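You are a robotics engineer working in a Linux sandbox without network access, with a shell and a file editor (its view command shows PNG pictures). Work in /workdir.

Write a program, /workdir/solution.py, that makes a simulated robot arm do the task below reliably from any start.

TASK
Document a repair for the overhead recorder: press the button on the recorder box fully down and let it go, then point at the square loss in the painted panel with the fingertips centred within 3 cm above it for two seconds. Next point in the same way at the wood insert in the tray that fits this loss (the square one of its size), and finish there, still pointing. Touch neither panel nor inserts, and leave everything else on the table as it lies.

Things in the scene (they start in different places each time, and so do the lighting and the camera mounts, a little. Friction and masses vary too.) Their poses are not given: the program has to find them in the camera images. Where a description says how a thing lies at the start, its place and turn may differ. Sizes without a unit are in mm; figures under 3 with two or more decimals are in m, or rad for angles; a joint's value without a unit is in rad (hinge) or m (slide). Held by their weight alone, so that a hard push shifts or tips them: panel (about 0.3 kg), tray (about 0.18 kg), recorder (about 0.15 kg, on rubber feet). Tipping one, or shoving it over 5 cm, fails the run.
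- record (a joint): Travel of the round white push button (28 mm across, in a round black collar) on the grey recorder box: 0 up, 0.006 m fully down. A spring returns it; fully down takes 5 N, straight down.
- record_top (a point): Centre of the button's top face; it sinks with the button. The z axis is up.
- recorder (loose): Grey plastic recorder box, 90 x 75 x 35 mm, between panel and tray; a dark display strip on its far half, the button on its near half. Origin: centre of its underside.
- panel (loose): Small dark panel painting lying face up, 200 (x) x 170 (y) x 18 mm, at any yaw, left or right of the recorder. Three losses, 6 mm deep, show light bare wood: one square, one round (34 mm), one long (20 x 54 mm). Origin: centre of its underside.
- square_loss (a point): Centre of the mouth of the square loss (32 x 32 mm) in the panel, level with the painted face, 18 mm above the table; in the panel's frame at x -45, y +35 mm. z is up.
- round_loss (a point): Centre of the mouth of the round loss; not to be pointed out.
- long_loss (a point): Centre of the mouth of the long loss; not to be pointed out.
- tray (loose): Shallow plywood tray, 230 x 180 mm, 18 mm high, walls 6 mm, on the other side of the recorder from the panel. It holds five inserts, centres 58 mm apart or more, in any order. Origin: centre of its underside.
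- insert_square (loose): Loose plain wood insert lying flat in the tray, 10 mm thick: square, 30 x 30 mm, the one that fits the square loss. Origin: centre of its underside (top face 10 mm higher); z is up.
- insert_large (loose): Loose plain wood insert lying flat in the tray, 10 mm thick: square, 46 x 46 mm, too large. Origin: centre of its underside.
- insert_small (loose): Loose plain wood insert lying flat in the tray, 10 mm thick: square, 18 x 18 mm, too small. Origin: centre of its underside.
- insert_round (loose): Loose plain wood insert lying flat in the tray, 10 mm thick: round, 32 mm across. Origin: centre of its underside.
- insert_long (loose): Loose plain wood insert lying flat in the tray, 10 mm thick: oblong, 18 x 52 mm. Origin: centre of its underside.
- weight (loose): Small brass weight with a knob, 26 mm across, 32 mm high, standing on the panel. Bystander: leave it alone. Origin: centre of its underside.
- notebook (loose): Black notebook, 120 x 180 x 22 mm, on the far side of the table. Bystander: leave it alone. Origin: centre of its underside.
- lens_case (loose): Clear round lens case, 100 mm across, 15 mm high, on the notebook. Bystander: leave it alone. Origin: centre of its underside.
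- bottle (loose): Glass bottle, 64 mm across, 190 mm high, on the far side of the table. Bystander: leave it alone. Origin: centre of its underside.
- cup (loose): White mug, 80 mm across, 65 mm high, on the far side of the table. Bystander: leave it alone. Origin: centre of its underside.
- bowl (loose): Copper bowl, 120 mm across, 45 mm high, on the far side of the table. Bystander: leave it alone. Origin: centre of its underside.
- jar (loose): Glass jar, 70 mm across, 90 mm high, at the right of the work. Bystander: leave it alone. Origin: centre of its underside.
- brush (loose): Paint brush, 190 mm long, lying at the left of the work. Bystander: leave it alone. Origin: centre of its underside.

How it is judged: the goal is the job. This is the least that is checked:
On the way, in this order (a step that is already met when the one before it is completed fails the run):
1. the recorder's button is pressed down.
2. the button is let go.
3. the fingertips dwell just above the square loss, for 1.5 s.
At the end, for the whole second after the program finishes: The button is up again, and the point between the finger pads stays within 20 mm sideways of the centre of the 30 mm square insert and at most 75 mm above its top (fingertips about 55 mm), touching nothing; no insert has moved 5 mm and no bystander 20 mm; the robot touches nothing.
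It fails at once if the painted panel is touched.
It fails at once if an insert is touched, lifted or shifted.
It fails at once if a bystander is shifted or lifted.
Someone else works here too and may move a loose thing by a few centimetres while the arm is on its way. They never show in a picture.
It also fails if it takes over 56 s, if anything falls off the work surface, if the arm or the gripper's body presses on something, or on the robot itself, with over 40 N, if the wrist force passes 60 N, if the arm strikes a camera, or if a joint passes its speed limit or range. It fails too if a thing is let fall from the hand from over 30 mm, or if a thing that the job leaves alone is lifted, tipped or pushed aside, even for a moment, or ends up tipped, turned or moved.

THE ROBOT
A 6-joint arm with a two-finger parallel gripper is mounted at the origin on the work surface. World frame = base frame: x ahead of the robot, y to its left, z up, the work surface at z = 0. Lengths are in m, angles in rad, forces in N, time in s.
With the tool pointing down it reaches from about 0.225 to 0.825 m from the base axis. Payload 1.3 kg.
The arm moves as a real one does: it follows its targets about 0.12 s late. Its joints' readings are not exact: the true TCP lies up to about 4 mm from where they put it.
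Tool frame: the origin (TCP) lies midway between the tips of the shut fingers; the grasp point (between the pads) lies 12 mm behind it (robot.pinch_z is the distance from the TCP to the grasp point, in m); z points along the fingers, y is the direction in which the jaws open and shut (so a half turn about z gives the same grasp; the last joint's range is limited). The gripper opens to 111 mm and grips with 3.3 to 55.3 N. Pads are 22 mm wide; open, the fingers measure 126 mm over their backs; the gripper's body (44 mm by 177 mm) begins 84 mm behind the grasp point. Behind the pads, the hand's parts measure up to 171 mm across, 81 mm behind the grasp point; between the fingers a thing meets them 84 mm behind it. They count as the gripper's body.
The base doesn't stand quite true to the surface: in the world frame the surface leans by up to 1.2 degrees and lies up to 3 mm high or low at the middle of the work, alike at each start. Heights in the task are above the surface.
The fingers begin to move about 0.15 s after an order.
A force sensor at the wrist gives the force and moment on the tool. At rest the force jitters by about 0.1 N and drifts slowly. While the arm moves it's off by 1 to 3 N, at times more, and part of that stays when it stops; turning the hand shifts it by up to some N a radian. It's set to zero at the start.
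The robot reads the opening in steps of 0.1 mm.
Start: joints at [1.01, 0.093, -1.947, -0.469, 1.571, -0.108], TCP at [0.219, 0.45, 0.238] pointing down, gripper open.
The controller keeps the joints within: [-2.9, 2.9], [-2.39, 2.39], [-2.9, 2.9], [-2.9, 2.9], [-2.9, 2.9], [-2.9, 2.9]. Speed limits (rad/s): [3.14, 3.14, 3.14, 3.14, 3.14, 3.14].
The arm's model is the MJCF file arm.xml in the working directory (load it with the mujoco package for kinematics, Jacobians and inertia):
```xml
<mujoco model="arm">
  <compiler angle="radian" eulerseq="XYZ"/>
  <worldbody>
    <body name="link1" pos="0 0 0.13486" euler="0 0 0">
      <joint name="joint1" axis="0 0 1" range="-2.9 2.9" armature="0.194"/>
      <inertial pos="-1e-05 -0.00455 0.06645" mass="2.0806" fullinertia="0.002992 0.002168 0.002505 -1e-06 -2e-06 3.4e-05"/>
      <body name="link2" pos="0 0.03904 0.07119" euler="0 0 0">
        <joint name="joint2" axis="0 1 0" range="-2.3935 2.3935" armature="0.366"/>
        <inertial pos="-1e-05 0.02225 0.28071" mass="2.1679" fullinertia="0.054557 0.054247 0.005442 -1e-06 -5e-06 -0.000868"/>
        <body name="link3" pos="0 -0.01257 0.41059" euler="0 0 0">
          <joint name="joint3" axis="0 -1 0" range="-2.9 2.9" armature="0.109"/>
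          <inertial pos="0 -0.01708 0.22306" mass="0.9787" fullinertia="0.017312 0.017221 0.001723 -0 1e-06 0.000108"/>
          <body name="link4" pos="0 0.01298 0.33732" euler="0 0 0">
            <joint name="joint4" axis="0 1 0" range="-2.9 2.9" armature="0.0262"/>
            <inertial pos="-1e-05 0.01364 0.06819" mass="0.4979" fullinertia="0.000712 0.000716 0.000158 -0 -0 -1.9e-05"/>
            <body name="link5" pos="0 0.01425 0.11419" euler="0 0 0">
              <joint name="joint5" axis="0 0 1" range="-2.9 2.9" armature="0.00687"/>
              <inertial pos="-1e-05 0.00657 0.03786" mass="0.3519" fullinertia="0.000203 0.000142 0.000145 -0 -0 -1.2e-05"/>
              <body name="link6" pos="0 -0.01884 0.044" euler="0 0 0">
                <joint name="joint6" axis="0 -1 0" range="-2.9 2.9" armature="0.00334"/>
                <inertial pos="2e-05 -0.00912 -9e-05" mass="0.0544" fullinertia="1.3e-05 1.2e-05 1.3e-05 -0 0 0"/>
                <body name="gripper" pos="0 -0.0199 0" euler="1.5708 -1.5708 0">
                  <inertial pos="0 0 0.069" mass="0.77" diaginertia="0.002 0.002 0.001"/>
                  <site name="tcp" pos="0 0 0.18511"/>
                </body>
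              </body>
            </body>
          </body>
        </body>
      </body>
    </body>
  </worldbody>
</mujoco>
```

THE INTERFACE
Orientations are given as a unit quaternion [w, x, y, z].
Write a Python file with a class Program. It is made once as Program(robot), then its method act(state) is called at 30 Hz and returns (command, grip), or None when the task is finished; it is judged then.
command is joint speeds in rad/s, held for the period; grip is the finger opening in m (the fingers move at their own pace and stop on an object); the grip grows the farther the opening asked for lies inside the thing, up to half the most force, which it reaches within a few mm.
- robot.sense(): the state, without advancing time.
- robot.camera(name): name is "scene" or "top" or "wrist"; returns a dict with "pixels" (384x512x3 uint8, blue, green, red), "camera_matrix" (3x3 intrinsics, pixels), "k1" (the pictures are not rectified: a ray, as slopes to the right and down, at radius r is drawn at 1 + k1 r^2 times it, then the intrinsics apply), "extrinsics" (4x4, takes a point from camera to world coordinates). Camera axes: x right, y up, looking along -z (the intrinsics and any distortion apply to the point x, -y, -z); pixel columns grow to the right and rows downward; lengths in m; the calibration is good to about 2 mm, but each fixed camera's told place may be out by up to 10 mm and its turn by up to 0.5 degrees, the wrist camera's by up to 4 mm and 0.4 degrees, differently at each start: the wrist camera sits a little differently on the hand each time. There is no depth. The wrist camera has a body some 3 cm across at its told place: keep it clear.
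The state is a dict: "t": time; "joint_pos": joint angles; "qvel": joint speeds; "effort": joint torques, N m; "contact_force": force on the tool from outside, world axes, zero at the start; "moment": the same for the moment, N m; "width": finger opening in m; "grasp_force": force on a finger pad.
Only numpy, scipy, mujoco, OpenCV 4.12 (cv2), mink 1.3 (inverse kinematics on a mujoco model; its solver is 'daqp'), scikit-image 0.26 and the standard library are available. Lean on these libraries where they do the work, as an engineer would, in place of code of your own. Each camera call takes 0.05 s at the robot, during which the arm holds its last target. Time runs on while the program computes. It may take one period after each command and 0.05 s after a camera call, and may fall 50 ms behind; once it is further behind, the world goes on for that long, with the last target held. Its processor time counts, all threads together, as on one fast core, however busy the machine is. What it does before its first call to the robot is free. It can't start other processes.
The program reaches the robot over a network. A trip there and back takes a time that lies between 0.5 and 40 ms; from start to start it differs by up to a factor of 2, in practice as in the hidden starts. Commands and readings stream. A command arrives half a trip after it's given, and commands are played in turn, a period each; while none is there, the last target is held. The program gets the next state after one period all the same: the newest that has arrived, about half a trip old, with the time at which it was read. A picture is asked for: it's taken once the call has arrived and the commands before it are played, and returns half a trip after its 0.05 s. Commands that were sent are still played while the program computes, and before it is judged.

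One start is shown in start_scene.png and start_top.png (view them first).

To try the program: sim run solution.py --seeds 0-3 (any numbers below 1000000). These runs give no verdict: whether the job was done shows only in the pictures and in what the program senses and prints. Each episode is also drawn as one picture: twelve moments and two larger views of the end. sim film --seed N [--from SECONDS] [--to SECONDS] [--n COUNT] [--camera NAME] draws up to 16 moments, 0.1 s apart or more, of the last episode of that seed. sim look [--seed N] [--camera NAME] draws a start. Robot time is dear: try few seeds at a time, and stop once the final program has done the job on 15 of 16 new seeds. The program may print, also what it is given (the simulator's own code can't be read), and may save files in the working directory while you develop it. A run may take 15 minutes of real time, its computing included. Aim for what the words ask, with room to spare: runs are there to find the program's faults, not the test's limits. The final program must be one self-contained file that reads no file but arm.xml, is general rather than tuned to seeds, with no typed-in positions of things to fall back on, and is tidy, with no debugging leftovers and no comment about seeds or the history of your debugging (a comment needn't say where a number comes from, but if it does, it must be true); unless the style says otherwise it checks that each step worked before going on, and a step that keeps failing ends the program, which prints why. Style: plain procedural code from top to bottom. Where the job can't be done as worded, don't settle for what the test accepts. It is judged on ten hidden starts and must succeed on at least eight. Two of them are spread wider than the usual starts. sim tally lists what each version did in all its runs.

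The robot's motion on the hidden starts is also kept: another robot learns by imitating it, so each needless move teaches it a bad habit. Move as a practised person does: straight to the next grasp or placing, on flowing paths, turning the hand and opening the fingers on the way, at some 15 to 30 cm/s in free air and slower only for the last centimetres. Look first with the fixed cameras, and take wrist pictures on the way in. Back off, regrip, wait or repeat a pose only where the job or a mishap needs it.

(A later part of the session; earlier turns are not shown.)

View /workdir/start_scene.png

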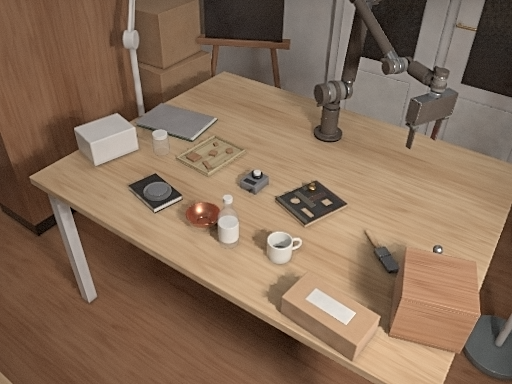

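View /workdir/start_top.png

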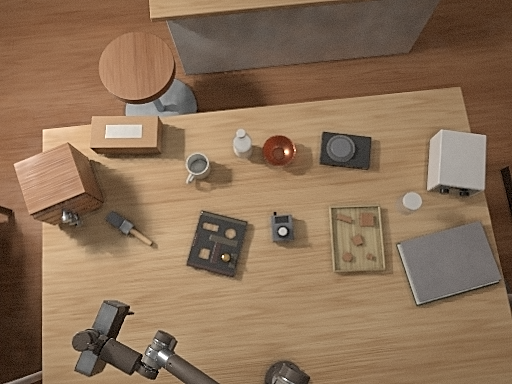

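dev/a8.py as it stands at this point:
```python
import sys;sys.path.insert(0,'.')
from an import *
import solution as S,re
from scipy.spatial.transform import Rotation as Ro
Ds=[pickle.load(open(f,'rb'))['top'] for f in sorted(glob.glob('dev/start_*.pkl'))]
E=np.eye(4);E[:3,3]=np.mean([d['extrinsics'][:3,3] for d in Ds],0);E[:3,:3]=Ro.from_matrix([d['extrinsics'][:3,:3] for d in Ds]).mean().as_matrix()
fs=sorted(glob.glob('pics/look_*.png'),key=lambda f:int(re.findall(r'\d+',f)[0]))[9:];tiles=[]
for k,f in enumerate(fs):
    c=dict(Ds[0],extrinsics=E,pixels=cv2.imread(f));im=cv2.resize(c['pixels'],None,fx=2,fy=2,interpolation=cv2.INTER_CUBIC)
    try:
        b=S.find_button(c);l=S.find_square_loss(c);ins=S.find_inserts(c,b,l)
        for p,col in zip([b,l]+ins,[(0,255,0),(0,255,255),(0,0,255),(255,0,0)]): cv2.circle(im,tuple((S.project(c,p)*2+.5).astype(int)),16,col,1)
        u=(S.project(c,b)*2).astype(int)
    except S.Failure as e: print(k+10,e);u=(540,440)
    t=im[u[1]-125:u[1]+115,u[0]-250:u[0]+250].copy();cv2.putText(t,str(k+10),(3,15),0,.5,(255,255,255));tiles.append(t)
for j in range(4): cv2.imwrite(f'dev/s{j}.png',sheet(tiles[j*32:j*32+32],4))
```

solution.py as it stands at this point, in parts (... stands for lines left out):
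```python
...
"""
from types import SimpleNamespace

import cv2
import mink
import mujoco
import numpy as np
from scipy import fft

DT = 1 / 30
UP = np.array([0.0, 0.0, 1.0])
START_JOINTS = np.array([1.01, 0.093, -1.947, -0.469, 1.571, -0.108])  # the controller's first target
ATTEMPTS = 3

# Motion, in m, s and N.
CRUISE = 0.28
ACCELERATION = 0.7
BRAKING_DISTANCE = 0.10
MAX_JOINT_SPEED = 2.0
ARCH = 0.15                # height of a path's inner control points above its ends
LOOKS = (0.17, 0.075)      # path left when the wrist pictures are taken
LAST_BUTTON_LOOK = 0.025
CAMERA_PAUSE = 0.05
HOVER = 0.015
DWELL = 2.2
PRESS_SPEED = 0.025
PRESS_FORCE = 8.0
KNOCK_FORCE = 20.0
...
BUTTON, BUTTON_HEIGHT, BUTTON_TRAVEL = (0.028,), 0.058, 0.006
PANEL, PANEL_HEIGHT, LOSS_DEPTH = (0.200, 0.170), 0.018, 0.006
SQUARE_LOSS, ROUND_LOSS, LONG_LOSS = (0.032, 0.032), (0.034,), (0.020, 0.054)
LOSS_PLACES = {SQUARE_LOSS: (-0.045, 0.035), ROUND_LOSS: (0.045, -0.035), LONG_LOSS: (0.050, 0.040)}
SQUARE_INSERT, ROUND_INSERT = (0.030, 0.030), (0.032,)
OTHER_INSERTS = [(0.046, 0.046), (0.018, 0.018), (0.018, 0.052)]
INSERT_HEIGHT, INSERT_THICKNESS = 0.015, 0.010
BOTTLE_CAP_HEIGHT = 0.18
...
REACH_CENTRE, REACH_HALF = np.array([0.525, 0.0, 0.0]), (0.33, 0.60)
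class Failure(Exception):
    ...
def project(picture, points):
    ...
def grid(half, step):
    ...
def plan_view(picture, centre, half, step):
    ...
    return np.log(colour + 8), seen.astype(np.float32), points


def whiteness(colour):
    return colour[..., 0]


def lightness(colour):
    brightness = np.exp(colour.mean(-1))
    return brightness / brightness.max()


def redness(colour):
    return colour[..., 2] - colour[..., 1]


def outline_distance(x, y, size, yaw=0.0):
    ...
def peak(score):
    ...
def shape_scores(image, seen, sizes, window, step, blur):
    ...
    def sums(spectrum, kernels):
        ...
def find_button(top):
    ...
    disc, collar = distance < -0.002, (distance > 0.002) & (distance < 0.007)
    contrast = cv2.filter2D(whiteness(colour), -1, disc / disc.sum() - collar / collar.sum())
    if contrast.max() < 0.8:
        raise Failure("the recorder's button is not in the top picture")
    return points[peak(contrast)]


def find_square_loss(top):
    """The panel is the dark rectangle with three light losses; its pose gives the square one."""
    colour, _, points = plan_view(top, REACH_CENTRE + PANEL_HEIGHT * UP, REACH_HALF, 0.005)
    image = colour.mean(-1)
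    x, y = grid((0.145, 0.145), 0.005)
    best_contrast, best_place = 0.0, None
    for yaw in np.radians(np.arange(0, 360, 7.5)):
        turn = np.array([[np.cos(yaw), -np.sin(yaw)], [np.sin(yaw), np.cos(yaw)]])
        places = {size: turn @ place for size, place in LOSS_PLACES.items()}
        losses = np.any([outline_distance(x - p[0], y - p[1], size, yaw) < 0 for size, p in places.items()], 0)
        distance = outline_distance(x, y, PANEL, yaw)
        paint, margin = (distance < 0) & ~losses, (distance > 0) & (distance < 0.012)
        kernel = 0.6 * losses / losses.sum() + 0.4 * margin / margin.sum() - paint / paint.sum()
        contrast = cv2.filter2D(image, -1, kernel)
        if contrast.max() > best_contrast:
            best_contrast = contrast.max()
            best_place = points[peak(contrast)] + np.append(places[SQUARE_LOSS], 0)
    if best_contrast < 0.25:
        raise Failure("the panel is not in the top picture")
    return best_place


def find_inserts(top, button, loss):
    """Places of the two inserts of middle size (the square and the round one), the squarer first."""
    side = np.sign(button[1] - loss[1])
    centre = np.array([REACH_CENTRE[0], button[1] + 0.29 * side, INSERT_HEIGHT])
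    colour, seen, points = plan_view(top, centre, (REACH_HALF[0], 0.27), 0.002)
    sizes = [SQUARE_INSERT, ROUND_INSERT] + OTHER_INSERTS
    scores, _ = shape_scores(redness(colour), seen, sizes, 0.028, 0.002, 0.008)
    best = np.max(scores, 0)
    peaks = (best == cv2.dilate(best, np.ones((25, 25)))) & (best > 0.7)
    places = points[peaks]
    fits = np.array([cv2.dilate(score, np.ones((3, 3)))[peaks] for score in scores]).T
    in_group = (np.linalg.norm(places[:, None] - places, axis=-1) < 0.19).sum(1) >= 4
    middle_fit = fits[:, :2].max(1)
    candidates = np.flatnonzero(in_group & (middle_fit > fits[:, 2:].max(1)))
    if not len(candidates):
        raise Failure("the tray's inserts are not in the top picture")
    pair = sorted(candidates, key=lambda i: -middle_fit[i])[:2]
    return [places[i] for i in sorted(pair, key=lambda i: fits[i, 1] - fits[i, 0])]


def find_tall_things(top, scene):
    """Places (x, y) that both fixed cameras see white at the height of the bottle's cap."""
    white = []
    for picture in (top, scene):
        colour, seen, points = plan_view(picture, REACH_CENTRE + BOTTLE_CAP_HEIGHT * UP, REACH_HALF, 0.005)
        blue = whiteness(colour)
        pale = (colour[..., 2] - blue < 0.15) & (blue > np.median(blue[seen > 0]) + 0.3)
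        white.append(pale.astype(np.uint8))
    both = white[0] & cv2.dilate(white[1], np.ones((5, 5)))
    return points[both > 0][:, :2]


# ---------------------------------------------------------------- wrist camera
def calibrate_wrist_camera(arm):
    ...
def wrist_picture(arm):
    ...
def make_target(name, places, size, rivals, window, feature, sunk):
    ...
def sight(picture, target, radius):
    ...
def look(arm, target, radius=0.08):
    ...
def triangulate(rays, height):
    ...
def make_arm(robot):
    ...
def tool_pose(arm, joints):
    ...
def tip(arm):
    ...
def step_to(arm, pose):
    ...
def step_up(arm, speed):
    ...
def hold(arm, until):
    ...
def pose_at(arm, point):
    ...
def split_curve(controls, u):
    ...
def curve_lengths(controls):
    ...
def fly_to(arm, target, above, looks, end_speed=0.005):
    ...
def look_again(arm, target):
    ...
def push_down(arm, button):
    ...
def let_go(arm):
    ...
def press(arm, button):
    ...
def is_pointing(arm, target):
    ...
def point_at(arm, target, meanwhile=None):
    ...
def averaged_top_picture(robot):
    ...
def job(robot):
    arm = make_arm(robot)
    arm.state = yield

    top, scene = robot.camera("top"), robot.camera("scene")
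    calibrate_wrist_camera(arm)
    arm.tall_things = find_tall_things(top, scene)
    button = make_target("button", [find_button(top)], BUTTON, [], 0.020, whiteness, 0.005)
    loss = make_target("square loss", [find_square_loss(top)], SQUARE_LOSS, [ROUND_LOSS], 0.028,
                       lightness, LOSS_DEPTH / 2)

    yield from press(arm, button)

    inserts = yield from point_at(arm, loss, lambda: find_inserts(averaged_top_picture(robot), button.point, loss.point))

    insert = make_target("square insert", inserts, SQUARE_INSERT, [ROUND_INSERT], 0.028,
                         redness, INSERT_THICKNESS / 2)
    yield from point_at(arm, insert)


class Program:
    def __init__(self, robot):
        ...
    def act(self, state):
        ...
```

```bash
cd /workdir; python - <<'E'
s=open('solution.py').read()
s=s.replace('''def lightness(colour):
    brightness = np.exp(colour.mean(-1))
    return brightness / brightness.max()
''','''def woodiness(colour):
    """Red less blue: high on bare wood, near zero on the paint, with or without glare."""
    return (np.exp(colour[..., 2]) - np.exp(colour[..., 0])) / 200
''').replace("lightness, LOSS_DEPTH","woodiness, LOSS_DEPTH")
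a=s.index('def find_square_loss(');b=s.index('def find_tall_things')
s=s[:a]+'''def find_square_loss(top):
    """The panel is the painted rectangle with three wooden losses; its pose gives the square one."""
    colour, _, points = plan_view(top, REACH_CENTRE + PANEL_HEIGHT * UP, REACH_HALF, 0.005)
    image = woodiness(colour)
    x, y = grid((0.145, 0.145), 0.005)
    best_contrast, best_place = 0.0, None
    for yaw in np.radians(np.arange(0, 360, 7.5)):
        turn = np.array([[np.cos(yaw), -np.sin(yaw)], [np.sin(yaw), np.cos(yaw)]])
        places = {size: turn @ place for size, place in LOSS_PLACES.items()}
        losses = [outline_distance(x - p[0], y - p[1], size, yaw) < 0 for size, p in places.items()]
        distance = outline_distance(x, y, PANEL, yaw)
        paint, margin = (distance < 0) & ~np.any(losses, 0), (distance > 0) & (distance < 0.012)
        # Each loss, and the table round the panel, must stand out from the paint.
        contrasts = [cv2.filter2D(image, -1, wood / wood.sum() - paint / paint.sum()) for wood in losses + [margin]]
        contrast = (np.min(contrasts, 0) + np.mean(contrasts, 0)) / 2
        if contrast.max() > best_contrast:
            best_contrast = contrast.max()
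            best_place = points[peak(contrast)] + np.append(places[SQUARE_LOSS], 0)
    if best_contrast < 0.1 * np.median(image):
        raise Failure("the panel is not in the top picture")
    find_square_loss.c = best_contrast / np.median(image)
    return best_place


def find_inserts(top, button, loss):
    """Places of the square insert and of the round one, which looks much like it from afar."""
    side = np.sign(button[1] - loss[1])
    centre = np.array([REACH_CENTRE[0], button[1] + 0.29 * side, INSERT_HEIGHT])
    colour, seen, points = plan_view(top, centre, (REACH_HALF[0], 0.27), 0.002)
    sizes = [SQUARE_INSERT, ROUND_INSERT] + OTHER_INSERTS
    scores, _ = shape_scores(redness(colour), seen, sizes, 0.028, 0.002, 0.008)
    best = np.max(scores, 0)
    peaks = (best == cv2.dilate(best, np.ones((31, 31)))) & (best > 0.6)
    places = points[peaks]
    fits = np.array([cv2.dilate(score, np.ones((3, 3)))[peaks] for score in scores])
    # Give each of the five shapes a peak of its own, all within one tray's span.
    best_fit, best_places = 0.0, None
    for place in places:
        group = np.flatnonzero(np.linalg.norm(places - place, axis=1) < 0.18)
        shapes, members = linear_sum_assignment(fits[:, group], maximize=True)
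        fit = fits[shapes, group[members]].sum()
        if len(group) >= len(sizes) and fit > best_fit:
            best_fit, best_places = fit, places[group[members]]
    if best_fit < 0.7 * len(sizes):
        raise Failure("the tray's inserts are not in the top picture")
    find_inserts.c = best_fit
    return list(best_places[:2])


'''+s[b:]
s=s.replace("from scipy import fft\n","from scipy import fft\nfrom scipy.optimize import linear_sum_assignment\n")
open('solution.py','w').write(s)
s=open('dev/a8.py').read()
s=s.replace("        u=(S.project(c,b)","        cs.append((S.find_square_loss.c,S.find_inserts.c))\n        u=(S.project(c,b)").replace("tiles=[]","tiles=[];cs=[]")+"print(np.sort(cs,0)[[0,1,2,3,60,-1]])\n"
open('dev/a8.py','w').write(s)
E
time python dev/a8.py
```

View /workdir/dev/s0.png

View /workdir/dev/s1.png

View /workdir/dev/s2.png

View /workdir/dev/s3.png

```text
[[0.3195 4.0535]
 [0.3284 4.2671]
 [0.3298 4.2754]
 [0.3345 4.3127]
 [0.414  4.6605]
 [0.5698 4.8175]]

real	1m14.954s
user	1m10.417s
sys	0m5.052s
```

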